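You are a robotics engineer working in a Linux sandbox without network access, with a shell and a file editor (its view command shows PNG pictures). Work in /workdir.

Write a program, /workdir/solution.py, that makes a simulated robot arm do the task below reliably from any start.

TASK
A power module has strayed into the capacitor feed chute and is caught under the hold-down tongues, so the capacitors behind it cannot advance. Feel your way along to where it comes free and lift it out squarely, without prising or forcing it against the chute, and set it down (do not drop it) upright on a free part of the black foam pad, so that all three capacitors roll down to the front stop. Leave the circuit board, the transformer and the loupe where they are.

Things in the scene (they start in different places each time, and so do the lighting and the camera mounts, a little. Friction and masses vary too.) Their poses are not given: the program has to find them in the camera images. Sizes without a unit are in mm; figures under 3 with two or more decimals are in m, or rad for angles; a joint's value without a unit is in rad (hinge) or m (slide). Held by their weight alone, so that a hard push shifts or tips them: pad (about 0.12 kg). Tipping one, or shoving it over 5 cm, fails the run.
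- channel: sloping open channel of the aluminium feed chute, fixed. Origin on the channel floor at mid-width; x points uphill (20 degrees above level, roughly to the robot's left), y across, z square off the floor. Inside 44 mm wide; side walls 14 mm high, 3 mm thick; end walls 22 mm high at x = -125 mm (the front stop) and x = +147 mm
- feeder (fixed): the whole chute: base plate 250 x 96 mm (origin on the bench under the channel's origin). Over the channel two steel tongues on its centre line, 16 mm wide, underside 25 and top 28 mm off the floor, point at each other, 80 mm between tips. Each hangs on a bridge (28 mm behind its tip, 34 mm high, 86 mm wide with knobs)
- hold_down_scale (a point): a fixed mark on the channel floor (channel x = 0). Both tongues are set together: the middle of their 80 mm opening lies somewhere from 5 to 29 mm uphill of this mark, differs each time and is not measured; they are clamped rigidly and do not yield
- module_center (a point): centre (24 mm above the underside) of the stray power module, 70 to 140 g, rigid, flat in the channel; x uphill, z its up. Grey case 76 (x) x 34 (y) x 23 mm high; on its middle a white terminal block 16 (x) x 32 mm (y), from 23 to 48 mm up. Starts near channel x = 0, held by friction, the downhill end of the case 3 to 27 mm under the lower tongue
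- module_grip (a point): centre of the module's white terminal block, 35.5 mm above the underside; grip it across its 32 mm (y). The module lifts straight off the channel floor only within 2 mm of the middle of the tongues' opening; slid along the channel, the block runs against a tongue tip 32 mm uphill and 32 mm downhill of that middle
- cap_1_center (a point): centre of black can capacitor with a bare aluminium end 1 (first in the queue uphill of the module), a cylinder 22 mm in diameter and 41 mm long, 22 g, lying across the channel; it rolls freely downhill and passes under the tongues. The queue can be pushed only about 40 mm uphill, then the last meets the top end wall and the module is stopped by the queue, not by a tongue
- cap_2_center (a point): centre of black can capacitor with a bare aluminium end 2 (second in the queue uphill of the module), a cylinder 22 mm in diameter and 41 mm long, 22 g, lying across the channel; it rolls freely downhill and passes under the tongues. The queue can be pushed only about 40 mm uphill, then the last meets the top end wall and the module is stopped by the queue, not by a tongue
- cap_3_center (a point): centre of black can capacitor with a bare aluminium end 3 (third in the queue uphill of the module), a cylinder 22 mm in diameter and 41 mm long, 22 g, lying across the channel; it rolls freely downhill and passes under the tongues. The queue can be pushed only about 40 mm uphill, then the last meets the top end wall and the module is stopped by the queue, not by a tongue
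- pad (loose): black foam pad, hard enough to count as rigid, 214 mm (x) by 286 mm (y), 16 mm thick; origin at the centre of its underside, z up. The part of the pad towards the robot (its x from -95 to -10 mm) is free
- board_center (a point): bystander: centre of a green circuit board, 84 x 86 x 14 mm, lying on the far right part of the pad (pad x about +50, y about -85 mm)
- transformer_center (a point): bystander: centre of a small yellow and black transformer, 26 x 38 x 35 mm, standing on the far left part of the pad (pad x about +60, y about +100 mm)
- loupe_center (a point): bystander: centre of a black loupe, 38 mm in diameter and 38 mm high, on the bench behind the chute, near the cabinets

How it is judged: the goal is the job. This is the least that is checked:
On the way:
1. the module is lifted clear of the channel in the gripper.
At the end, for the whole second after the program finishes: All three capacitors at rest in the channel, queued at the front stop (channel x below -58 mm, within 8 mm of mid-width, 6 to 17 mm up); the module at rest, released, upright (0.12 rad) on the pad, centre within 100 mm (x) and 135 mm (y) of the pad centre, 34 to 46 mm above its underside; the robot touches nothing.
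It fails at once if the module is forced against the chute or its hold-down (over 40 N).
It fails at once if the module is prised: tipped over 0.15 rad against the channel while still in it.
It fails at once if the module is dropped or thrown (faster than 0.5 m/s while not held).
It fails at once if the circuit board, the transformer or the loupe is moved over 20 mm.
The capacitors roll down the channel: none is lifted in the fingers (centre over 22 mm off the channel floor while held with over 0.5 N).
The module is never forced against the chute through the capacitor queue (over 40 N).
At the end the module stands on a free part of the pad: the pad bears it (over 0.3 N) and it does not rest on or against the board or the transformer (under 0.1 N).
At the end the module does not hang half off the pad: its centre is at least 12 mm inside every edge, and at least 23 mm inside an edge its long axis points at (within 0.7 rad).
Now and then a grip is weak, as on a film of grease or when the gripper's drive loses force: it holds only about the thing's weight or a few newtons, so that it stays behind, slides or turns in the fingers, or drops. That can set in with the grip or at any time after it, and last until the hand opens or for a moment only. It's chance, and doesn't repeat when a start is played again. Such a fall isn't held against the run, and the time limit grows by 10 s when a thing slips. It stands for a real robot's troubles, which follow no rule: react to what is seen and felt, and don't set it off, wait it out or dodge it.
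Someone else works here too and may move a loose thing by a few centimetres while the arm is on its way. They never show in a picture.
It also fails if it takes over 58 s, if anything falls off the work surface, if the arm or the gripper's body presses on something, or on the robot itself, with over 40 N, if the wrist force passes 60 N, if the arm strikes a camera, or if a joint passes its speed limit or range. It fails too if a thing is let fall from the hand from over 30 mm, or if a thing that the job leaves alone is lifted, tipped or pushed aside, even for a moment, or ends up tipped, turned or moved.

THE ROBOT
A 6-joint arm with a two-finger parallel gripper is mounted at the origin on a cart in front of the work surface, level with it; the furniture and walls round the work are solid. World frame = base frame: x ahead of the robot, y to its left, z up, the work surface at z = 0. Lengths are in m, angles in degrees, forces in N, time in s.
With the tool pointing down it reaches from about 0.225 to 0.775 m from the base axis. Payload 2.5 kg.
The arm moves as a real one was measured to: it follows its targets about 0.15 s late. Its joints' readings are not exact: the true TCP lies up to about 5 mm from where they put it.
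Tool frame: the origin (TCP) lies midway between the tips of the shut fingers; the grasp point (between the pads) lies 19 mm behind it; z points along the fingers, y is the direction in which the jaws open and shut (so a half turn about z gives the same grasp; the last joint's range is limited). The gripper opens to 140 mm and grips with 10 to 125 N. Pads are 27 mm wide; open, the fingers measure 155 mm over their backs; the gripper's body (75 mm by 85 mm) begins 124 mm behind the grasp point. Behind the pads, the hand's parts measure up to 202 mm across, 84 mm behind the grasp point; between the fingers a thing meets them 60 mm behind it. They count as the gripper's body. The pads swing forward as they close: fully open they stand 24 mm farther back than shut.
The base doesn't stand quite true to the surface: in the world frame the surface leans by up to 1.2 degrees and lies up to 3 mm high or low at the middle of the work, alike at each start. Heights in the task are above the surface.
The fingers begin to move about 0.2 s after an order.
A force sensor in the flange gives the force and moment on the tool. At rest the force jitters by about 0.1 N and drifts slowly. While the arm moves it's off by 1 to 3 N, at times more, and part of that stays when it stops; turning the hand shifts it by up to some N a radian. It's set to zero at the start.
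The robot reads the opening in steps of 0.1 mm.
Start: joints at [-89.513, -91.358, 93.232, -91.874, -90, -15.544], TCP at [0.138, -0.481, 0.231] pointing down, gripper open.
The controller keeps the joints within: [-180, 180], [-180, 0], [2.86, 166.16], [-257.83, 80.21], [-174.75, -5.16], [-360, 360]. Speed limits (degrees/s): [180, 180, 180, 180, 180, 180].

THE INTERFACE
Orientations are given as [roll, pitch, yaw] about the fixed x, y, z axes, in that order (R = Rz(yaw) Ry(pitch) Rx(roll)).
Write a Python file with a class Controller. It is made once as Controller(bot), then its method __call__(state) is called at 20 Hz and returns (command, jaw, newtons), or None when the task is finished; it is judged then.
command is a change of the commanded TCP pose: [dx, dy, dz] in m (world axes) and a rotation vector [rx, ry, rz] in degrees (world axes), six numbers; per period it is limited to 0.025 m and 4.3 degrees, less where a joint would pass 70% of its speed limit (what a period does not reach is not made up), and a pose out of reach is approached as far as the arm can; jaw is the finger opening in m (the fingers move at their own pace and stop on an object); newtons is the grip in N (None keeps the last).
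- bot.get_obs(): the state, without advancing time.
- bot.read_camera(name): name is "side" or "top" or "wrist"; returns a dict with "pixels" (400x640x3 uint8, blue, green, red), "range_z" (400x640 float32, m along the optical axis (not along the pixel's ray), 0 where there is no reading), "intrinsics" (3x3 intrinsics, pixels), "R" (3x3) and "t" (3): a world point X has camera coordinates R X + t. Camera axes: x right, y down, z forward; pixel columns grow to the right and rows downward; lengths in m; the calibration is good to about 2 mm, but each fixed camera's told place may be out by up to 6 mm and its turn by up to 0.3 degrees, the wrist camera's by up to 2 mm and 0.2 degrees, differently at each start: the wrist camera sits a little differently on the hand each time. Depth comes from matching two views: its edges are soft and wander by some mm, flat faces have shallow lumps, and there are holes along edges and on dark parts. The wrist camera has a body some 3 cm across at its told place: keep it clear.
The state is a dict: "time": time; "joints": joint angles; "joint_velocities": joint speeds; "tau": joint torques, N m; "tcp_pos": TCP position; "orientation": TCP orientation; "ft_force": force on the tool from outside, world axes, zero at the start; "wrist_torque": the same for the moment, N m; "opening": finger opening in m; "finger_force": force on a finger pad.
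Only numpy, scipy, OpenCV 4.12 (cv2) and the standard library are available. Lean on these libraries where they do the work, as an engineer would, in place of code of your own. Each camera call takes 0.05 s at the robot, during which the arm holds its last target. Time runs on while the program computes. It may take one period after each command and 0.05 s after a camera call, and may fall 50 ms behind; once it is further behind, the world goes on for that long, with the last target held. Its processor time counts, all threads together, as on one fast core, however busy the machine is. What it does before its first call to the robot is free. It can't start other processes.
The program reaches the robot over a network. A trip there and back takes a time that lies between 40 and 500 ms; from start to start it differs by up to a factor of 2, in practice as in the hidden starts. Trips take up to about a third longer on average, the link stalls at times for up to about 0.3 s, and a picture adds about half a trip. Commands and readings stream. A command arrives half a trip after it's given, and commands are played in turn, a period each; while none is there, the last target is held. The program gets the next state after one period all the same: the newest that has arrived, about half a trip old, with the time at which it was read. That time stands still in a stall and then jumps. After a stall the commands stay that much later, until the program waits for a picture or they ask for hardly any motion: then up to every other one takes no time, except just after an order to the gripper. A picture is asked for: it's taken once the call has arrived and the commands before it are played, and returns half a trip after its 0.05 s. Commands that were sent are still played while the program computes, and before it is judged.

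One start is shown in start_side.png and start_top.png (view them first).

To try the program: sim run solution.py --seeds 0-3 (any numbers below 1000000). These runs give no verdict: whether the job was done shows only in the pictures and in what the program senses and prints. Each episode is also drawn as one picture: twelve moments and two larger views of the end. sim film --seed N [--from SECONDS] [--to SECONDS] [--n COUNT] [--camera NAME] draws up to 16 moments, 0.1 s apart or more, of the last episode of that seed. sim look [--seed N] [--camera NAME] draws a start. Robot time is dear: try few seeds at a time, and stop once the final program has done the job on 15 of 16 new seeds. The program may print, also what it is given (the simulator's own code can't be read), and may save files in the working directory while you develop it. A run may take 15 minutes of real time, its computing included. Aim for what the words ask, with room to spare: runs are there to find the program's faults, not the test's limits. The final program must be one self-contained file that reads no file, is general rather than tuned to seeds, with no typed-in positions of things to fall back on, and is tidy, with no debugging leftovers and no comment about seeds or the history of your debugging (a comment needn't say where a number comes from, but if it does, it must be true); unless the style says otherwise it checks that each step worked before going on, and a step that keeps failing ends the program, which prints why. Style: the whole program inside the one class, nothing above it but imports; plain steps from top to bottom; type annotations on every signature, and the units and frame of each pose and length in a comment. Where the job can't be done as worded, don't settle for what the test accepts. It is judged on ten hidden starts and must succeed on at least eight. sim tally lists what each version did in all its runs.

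View /workdir/start_side.png

View /workdir/start_top.png

```bash
cd /workdir; ls -la; sim --help; sim run --help; sim look --help; sim film --help; nproc; python3 -c "import numpy,scipy,cv2,sys;print(sys.version,numpy.__version__,scipy.__version__)"; python3 -c "import matplotlib"
```

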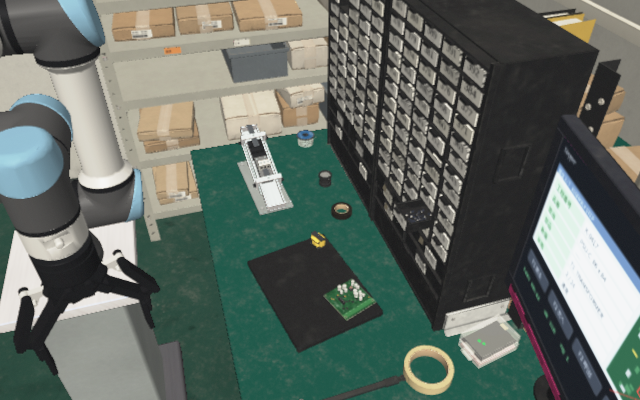

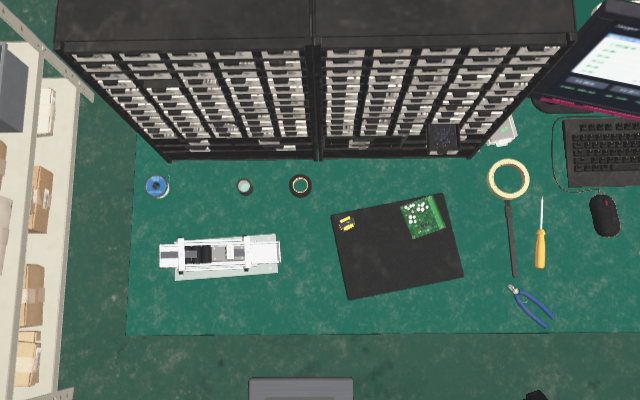

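```text
total 724
drwxr-xr-x  3 agent agent   4096 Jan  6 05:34 .
drwxr-xr-x 23 root  root    4096 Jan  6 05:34 ..
drwxr-xr-x  2 agent agent   4096 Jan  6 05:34 pics
-rw-r--r--  1 agent agent 379225 Jan  1  1970 start_side.png
-rw-r--r--  1 agent agent 344108 Jan  1  1970 start_top.png
usage: sim [-h] {run,look,film,tally} ...

positional arguments:
  {run,look,film,tally}

options:
  -h, --help            show this help message and exit
usage: sim run [-h] [--seeds SEEDS] [--film] program

positional arguments:
  program

options:
  -h, --help     show this help message and exit
  --seeds SEEDS
  --film
usage: sim look [-h] [--seed SEED] [--camera CAMERA]

options:
  -h, --help       show this help message and exit
  --seed SEED
  --camera CAMERA
usage: sim film [-h] [--seed SEED] [--from START] [--to STOP] [--n N]
                [--camera CAMERA]

options:
  -h, --help       show this help message and exit
  --seed SEED
  --from START
  --to STOP
  --n N
  --camera CAMERA
4
3.13.15 (main, Aug  5 2026, 12:25:43) [GCC 15.3.0] 2.3.5 1.16.1
Traceback (most recent call last):
  File "<string>", line 1, in <module>
    import matplotlib
ModuleNotFoundError: No module named 'matplotlib'
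```

```bash
cd /workdir; mkdir -p d; cat > probe.py <<'E'
import numpy as np, pickle, time
class Controller:
    def __init__(s,bot):
        s.bot=bot
        o=bot.get_obs(); print(o)
        d={n:bot.read_camera(n) for n in ('top','side','wrist')}
        d['obs']=o
        print(bot.get_obs()['time'])
        for n in ('top','side','wrist'): print(n,d[n]['intrinsics'],d[n]['R'],-d[n]['R'].T@d[n]['t'])
        pickle.dump(d,open('/workdir/d/start_%d.pkl'%(time.time()*1000%1e8),'wb'))
    def __call__(s,st): return None
E
sim run probe.py --seeds 0-3; ls d pics
```

```text
seed 0: ran (2.09 s)
  peaks (forces smoothed over 0.04 s; joint_speed as a share of its limit): {'wrist_N': 0.02, 'joint_speed': 0.0}
  printed:
    {'time': 0.0, 'joints': array([-89.51342552, -91.35812043,  93.23237997, -91.87378245,
           -90.00021046, -15.54480335]), 'joint_velocities': array([ 0.01932051, -0.01607028, -0.03087015, -0.02396654, -0.01371081,
            0.0044844 ]), 'tau': array([-1.15998411e-01, -2.18965703e+01, -2.37441920e+01, -2.68456370e+00,
            2.68335598e-03,  6.84302321e-03]), 'tcp_pos': array([ 0.13808473, -0.48055899,  0.23119296]), 'orientation': array([ 1.79999925e+02,  5.16040142e-04, -7.39686222e+01]), 'ft_force': array([0., 0., 0.]), 'wrist_torque': array([-5.22048536e-05, -7.34538968e-04,  4.44330261e-04]), 'finger_force': 0.0, 'opening': 0.139973}
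    0.7167
    top [[568.40374483   0.         312.43416627]
     [  0.         568.40374483 208.23098826]
     [  0.           0.           1.        ]] [[ 2.55222470e-03 -9.99905115e-01 -1.35368887e-02]
     [-9.84083555e-01 -1.06021416e-04 -1.77706344e-01]
     [ 1.77688047e-01  1.37749761e-02 -9.83990451e-01]] [ 0.37688355 -0.07476697  1.38241124]
    side [[527.38410322   0.         321.80892888]
     [  0.         527.38410322 200.19847925]
     [  0.           0.           1.        ]] [[ 0.94959446 -0.31207057 -0.02970384]
     [-0.21850413 -0.59096939 -0.77653791]
     [ 0.22478057  0.74388651 -0.62936996]] [ 0.29714707 -1.05584809  0.91249936]
    wrist [[339.73543266   0.         315.76874468]
     [  0.         339.73543266 198.38125883]
     [  0.           0.           1.        ]] [[-0.96118643 -0.27589703  0.00121688]
     [-0.26743545  0.93277346  0.24168564]
     [-0.06781542  0.23197952 -0.97035384]] [ 0.17822326 -0.5535031   0.45415023]
seed 1: ran (1.82 s)
  peaks (forces smoothed over 0.04 s; joint_speed as a share of its limit): {'wrist_N': 0.02, 'joint_speed': 0.0}
  printed:
    {'time': 0.0, 'joints': array([-89.51342552, -91.35812043,  93.23169242, -91.87378245,
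           -90.00021046, -15.5441158 ]), 'joint_velocities': array([-0.00722598,  0.00264314, -0.02520824, -0.00958732,  0.06015978,
            0.03797998]), 'tau': array([-1.12313512e-01, -2.19188529e+01, -2.37357818e+01, -2.68204018e+00,
            2.14607779e-02,  1.58700164e-02]), 'tcp_pos': array([ 0.13808477, -0.48056327,  0.23119886]), 'orientation': array([ 1.79999741e+02, -1.46362583e-04, -7.39693097e+01]), 'ft_force': array([0., 0., 0.]), 'wrist_torque': array([0.00851372, 0.00567549, 0.00320806]), 'finger_force': 0.0, 'opening': 0.139973}
    0.4833
    top [[568.40374483   0.         312.43416627]
     [  0.         568.40374483 208.23098826]
     [  0.           0.           1.        ]] [[-0.0191038  -0.99974428 -0.01210073]
     [-0.98796581  0.02073396 -0.15327644]
     [ 0.15348814  0.00902695 -0.98810926]] [ 0.37663146 -0.0853851   1.37775994]
    side [[527.38410322   0.         321.80892888]
     [  0.         527.38410322 200.19847925]
     [  0.           0.           1.        ]] [[ 0.95563155 -0.29395333 -0.01896774]
     [-0.20604205 -0.62103958 -0.75621195]
     [ 0.2105113   0.72656815 -0.65405176]] [ 0.31487311 -1.05122432  0.93566875]
    wrist [[339.73543266   0.         315.76874468]
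     [  0.         339.73543266 198.38125883]
     [  0.           0.           1.        ]] [[-0.96118635 -0.27589729  0.00121704]
     [-0.26743567  0.93277341  0.24168558]
     [-0.06781562  0.23197941 -0.97035385]] [ 0.17822512 -0.55350278  0.45415084]
seed 2: ran (1.97 s)
  peaks (forces smoothed over 0.04 s; joint_speed as a share of its limit): {'wrist_N': 0.02, 'joint_speed': 0.0}
  printed:
    {'time': 0.0, 'joints': array([-89.51273797, -91.35812043,  93.23169242, -91.87378245,
           -90.00021046, -15.5441158 ]), 'joint_velocities': array([-0.01201315, -0.02132465,  0.03198478,  0.005861  ,  0.04155884,
           -0.02374279]), 'tau': array([-1.15937366e-01, -2.19338315e+01, -2.37448561e+01, -2.68490245e+00,
            4.22523422e-03, -1.21943313e-02]), 'tcp_pos': array([ 0.13809053, -0.48056161,  0.23119886]), 'orientation': array([ 1.79999741e+02, -1.46362583e-04, -7.39686222e+01]), 'ft_force': array([0., 0., 0.]), 'wrist_torque': array([-0.0001307 ,  0.00123686,  0.00093271]), 'finger_force': 0.0, 'opening': 0.139973}
    0.6083
    top [[568.40374483   0.         312.43416627]
     [  0.         568.40374483 208.23098826]
     [  0.           0.           1.        ]] [[-0.029109   -0.99929441 -0.02373479]
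     [-0.98447916  0.03277254 -0.17241443]
     [ 0.17307062  0.01834759 -0.98473851]] [ 0.36308224 -0.09336736  1.40659046]
    side [[527.38410322   0.         321.80892888]
     [  0.         527.38410322 200.19847925]
     [  0.           0.           1.        ]] [[ 0.95421476 -0.298159   -0.02398767]
     [-0.20352204 -0.58838477 -0.78254849]
     [ 0.2192099   0.75160134 -0.62212736]] [ 0.31992138 -1.05619815  0.9306449 ]
    wrist [[339.73543266   0.         315.76874468]
     [  0.         339.73543266 198.38125883]
     [  0.           0.           1.        ]] [[-0.96118644 -0.27589698  0.00121689]
     [-0.26743541  0.9327735   0.24168554]
     [-0.06781539  0.23197943 -0.97035386]] [ 0.17822799 -0.55350037  0.45415099]
seed 3: ran (2.03 s)
  peaks (forces smoothed over 0.04 s; joint_speed as a share of its limit): {'wrist_N': 0.02, 'joint_speed': 0.0}
  printed:
    {'time': 0.0, 'joints': array([-89.51273797, -91.35812043,  93.23169242, -91.87378245,
           -89.99952291, -15.5441158 ]), 'joint_velocities': array([-0.01833514,  0.01505645,  0.01177412,  0.0135026 ,  0.01071449,
           -0.01472784]), 'tau': array([-1.30159575e-01, -2.19589970e+01, -2.37486843e+01, -2.66583847e+00,
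            1.22438417e-02, -2.39084416e-03]), 'tcp_pos': array([ 0.13809466, -0.48056157,  0.23119886]), 'orientation': array([-1.79999597e+02, -3.30612237e-04, -7.39686222e+01]), 'ft_force': array([0., 0., 0.]), 'wrist_torque': array([-0.00670238,  0.00104978,  0.0051094 ]), 'finger_force': 0.0, 'opening': 0.139973}
    0.675
    top [[568.40374483   0.         312.43416627]
     [  0.         568.40374483 208.23098826]
     [  0.           0.           1.        ]] [[-0.01241764 -0.99970983 -0.02064136]
     [-0.98695149  0.01556818 -0.16026352]
     [ 0.16053837  0.01838192 -0.98685842]] [ 0.37830073 -0.09371204  1.4014068 ]
    side [[527.38410322   0.         321.80892888]
     [  0.         527.38410322 200.19847925]
     [  0.           0.           1.        ]] [[ 0.95781124 -0.28710425  0.01299128]
     [-0.17233034 -0.60991343 -0.77350363]
     [ 0.22999973  0.73863168 -0.63365871]] [ 0.29685384 -1.0586033   0.92744579]
    wrist [[339.73543266   0.         315.76874468]
     [  0.         339.73543266 198.38125883]
     [  0.           0.           1.        ]] [[-0.9611864  -0.27589713  0.00121698]
     [-0.26743552  0.93277345  0.24168559]
     [-0.06781553  0.23197944 -0.97035385]] [ 0.17822479 -0.55350269  0.4541507 ]
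4 run
d:
start_13685447.pkl
start_13685471.pkl
start_13685572.pkl
start_13685689.pkl

pics:
```

```bash
cd /workdir; cat > v.py <<'E'
import pickle,glob,cv2,numpy as np
from scipy.spatial.transform import Rotation as Ro
def cloud(c):
    K=c['intrinsics'];z=c['range_z'];v,u=np.mgrid[:400,:640]
    P=np.stack([(u-K[0,2])/K[0,0]*z,(v-K[1,2])/K[1,1]*z,z],-1)
    return (P-c['t'])@c['R']
if __name__=='__main__':
  rows=[]
  for f in sorted(glob.glob('d/start*')):
    d=pickle.load(open(f,'rb'));c=d['top'];W=cloud(c)
    h=cv2.applyColorMap(np.clip((W[...,2]+.02)/.16*255,0,255).astype('u1'),cv2.COLORMAP_TURBO);h[c['range_z']==0]=0
    rows.append(cv2.resize(np.hstack([c['pixels'][150:330,110:500],h[150:330,110:500]]),None,fx=2,fy=2,interpolation=cv2.INTER_NEAREST))
    o=d['obs'];R=Ro.from_euler('xyz',o['orientation'],degrees=True).as_matrix();w=d['wrist']
    print(R.T@(-w['R'].T@w['t']-o['tcp_pos']), R.T@w['R'].T)
  cv2.imwrite('d/a.png',np.vstack(rows)); cv2.imwrite('d/b.png',w['pixels'])
E
python3 v.py
```

View /workdir/d/a.png

View /workdir/d/b.png

```text
[ 0.08118825 -0.01842737 -0.22295124] [[-2.77177950e-04 -9.70353054e-01 -2.41691691e-01]
 [ 9.99999212e-01 -5.64795302e-04  1.12073822e-03]
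 [-1.22401808e-03 -2.41691190e-01  9.70352447e-01]]
[ 0.08119016 -0.01843275 -0.22295802] [[-2.77294583e-04 -9.70356614e-01 -2.41677398e-01]
 [ 9.99999223e-01 -5.62849641e-04  1.11251820e-03]
 [-1.21556744e-03 -2.41676902e-01  9.70356016e-01]]
[ 0.0811886  -0.01843603 -0.22295185] [[-2.65015252e-04 -9.70353841e-01 -2.41688547e-01]
 [ 9.99999230e-01 -5.50210270e-04  1.11252107e-03]
 [-1.21251861e-03 -2.41688066e-01  9.70353239e-01]]
[ 0.0811873  -0.01843249 -0.222952  ] [[-2.77330200e-04 -9.70353844e-01 -2.41688518e-01]
 [ 9.99999227e-01 -5.62122412e-04  1.10939345e-03]
 [-1.21236273e-03 -2.41688023e-01  9.70353250e-01]]
```

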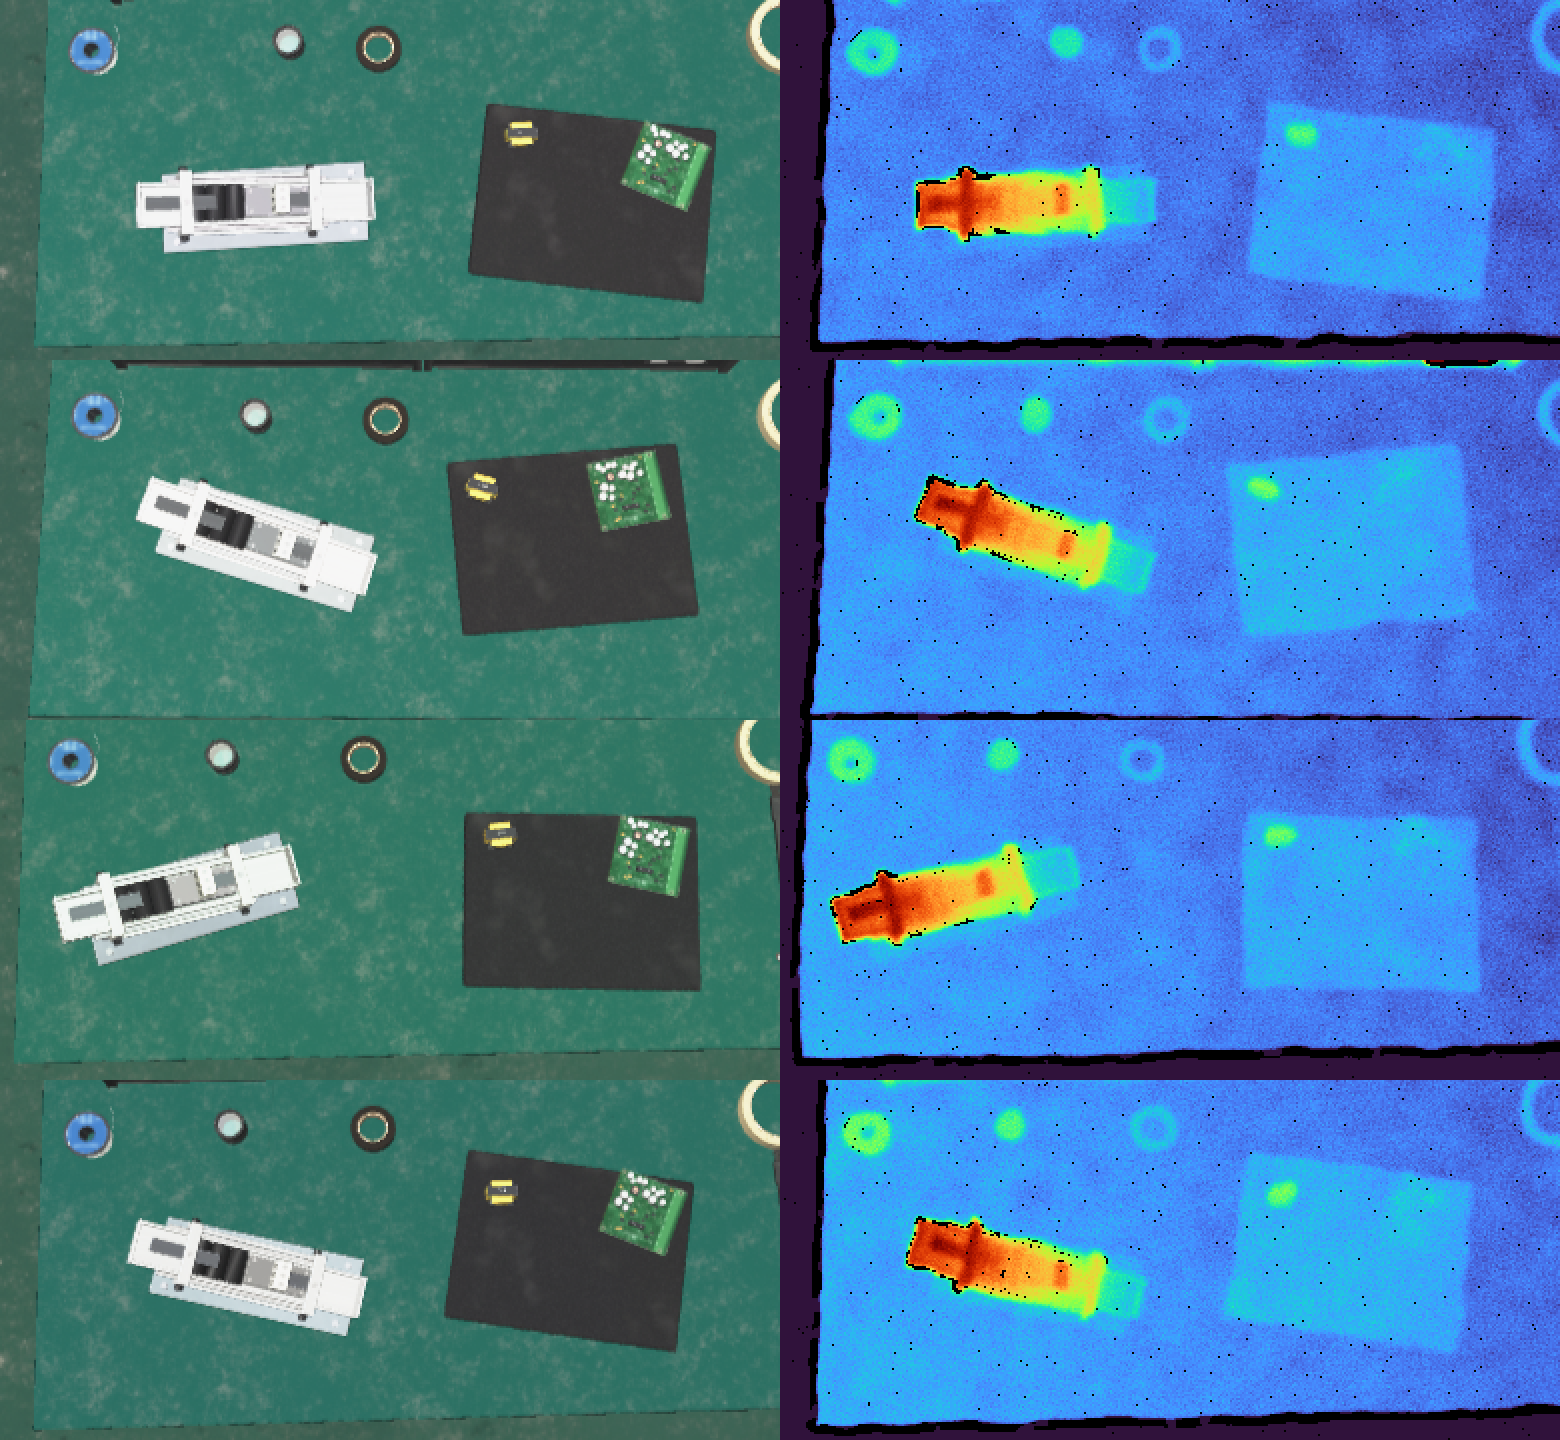

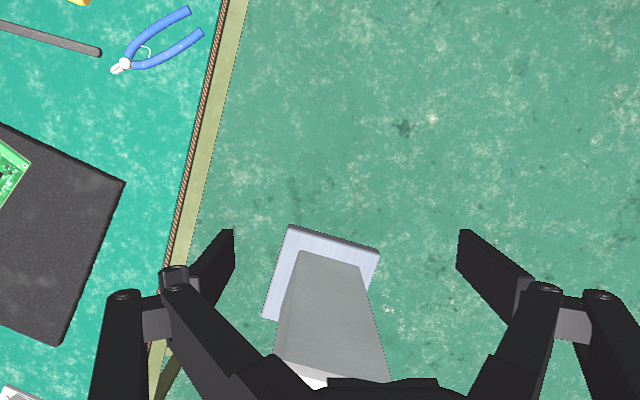

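```bash
cd /workdir; cat > probe2.py <<'E'
import numpy as np, pickle, time, cv2
from scipy.spatial.transform import Rotation as Ro
def cloud(c):
    K=c['intrinsics'];z=c['range_z'];v,u=np.mgrid[:400,:640]
    P=np.stack([(u-K[0,2])/K[0,0]*z,(v-K[1,2])/K[1,1]*z,z],-1)
    return (P-c['t'])@c['R']
class Controller:
    def __init__(s,bot):
        s.bot=bot; s.g=s.run(); s.jaw=.07;s.log=[]
    def __call__(s,st):
        s.st=st; s.log.append(st)
        c=next(s.g,None)
        return None if c is None else (c,s.jaw,30)
    def move(s,p,R,T):
        p0,R0=s.p.copy(),s.R; rv=(R*R0.inv()).as_rotvec(degrees=True); n=int(T*20); a=0
        for i in range(1,n+1):
            u=i/n; b=u**3*(10-15*u+6*u*u)
            yield np.r_[(p-p0)*(b-a),rv*(b-a)]; a=b
        s.p,s.R=p,R
    def wait(s,T):
        for i in range(int(T*20)): yield np.zeros(6)
    def run(s):
        s.p=s.st['tcp_pos'].copy(); s.R=Ro.from_euler('xyz',s.st['orientation'],degrees=True)
        c=s.bot.read_camera('top'); W=cloud(c); d={'top':c}
        m=(c['pixels'].min(2)>150)&(W[...,2]>.025)&(W[...,2]<.2)&(W[...,0]>.3)&(W[...,0]<.62)&(abs(W[...,1])<.45)&(c['range_z']>0)
        m=cv2.morphologyEx(m.astype('u1'),cv2.MORPH_CLOSE,np.ones((9,9)))
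        n,l,stt,_=cv2.connectedComponentsWithStats(m); k=1+np.argmax(stt[1:,4])
        P=W[(l==k)&(c['range_z']>0)&(W[...,2]>.025)]
        ctr=P.mean(0); ax=np.linalg.svd(P[:,:2]-ctr[:2],full_matrices=False)[2][0]; ax*=np.sign(ax[1])
        print(ctr,ax)
        C=Ro.from_euler('xyz',[0,-20,np.degrees(np.arctan2(ax[1],ax[0]))],degrees=True)
        R=C*Ro.from_euler('y',180,degrees=True)
        ctr=ctr+C.apply([-.01,0,0])
        yield from s.move(ctr+C.apply([0,0,.13]),R,3.5)
        for i,h in enumerate([.13,.07,.045]):
            yield from s.move(ctr+C.apply([0,0,h]),R,.8)
            yield from s.wait(.8)
            d['w%d'%i]=s.bot.read_camera('wrist'); d['o%d'%i]=s.bot.get_obs()
            print(s.p,d['o%d'%i]['tcp_pos'],d['o%d'%i]['ft_force'],d['o%d'%i]['joints'])
        d['top2']=s.bot.read_camera('top');d['side2']=s.bot.read_camera('side')
        d['C']=C.as_matrix();d['ctr']=ctr;d['log']=s.log
        pickle.dump(d,open('/workdir/d/hov_%d.pkl'%(ctr[1]*1e4),'wb'))
E
sim run probe2.py --seeds 0-2; cat > v2.py <<'E'
from v import *
rows=[]
for f in sorted(glob.glob('d/hov*')):
    d=pickle.load(open(f,'rb'));c=d['w1'];L=(cloud(c)-d['ctr'])@d['C']
    h=cv2.applyColorMap(np.clip((L[...,2]+.04)/.08*255,0,255).astype('u1'),cv2.COLORMAP_TURBO);h[c['range_z']==0]=0
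    rows.append(np.hstack([c['pixels'],h,d['top2']['pixels']]))
cv2.imwrite('d/a.png',np.vstack(rows))
cv2.imwrite('d/b.png',np.hstack([cv2.resize(pickle.load(open(f,'rb'))['w2']['pixels'][100:400,260:420],None,fx=4,fy=4,interpolation=cv2.INTER_CUBIC) for f in sorted(glob.glob('d/hov*'))]))
E
python3 v2.py
```

View /workdir/d/a.png

View /workdir/d/b.png

```text
seed 0: ran (11.31 s)
  peaks (forces smoothed over 0.04 s; joint_speed as a share of its limit): {'wrist_N': 0.62, 'joint_speed': 0.31}
  printed:
    [0.54047654 0.1159097  0.07661589] [0.27947492 0.96015299]
    [0.52542414 0.0641963  0.19535573] [0.52542772 0.0641915  0.19536515] [ 3.05706592 -1.70463608  2.38381999] [-21.35734559 -91.32786826 101.04156554 -97.85064898 -70.08396832
      84.54450633]
    [0.53115931 0.0838998  0.13897417] [0.53116429 0.08389485 0.13897791] [ 3.20886842 -1.6205011   2.29015554] [ -18.90623214  -88.7873734   107.24326071 -107.48184034  -70.02346397
       87.15100594]
    [0.53354896 0.09210959 0.11548186] [0.53355318 0.09210501 0.11548966] [ 3.49393644 -1.91387943  2.54322748] [ -17.8900342   -87.32564347  109.48604671 -111.55625781  -70.00971299
       88.23252107]
seed 1: ran (10.65 s)
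  peaks (forces smoothed over 0.04 s; joint_speed as a share of its limit): {'wrist_N': 0.62, 'joint_speed': 0.28}
  printed:
    [0.51603533 0.19368969 0.080043  ] [-0.27003617  0.96285018]
    [0.53057935 0.14183102 0.19878283] [0.53058403 0.14182866 0.19878317] [-0.13638014 -0.27551423 -2.52207044] [-10.85709185 -82.03563874  88.76674692 -87.49959346 -72.1803063
      62.02588989]
    [0.52503788 0.16158987 0.14240128] [0.52503471 0.16159129 0.1423966 ] [ 0.47314632 -0.59040409 -1.32815877] [ -8.90926453 -81.15557557  96.30641314 -96.54224256 -71.87847213
      64.04797254]
    [0.52272894 0.16982272 0.11890896] [0.52272986 0.16981881 0.11890287] [ 0.49512802 -0.69830506 -1.01912535] [  -8.08489286  -80.42058531   99.09855106 -100.337515    -71.7567759
       64.90672168]
seed 2: ran (10.94 s)
  peaks (forces smoothed over 0.04 s; joint_speed as a share of its limit): {'wrist_N': 0.59, 'joint_speed': 0.3}
  printed:
    [0.51351905 0.11954936 0.07743235] [0.23731491 0.97143277]
    [0.50073738 0.06722843 0.19617219] [0.50073157 0.06723048 0.19616866] [-0.5686588  -1.54548816  0.29968968] [-22.05933348 -94.18394828 103.32904224 -96.12558766 -70.22010309
      81.14182458]
    [0.50560737 0.08716341 0.13979063] [0.50559862 0.08716678 0.13978352] [-0.6659335  -1.24701957 -0.35351472] [ -19.50921292  -91.80777771  109.81950814 -105.91079006  -70.1059699
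       83.85076904]
    [0.50763653 0.09546965 0.11629831] [0.50763542 0.09546747 0.11630009] [-0.1971376  -1.69258361 -0.23362364] [ -18.44969937  -90.39280114  112.19155341 -110.08283954  -70.07021733
       84.97766243]
seed 0 drawn, picture: /workdir/pics/film_7_0.png
seed 1 drawn, picture: /workdir/pics/film_7_1.png
seed 2 drawn, picture: /workdir/pics/film_7_2.png
3 run
```

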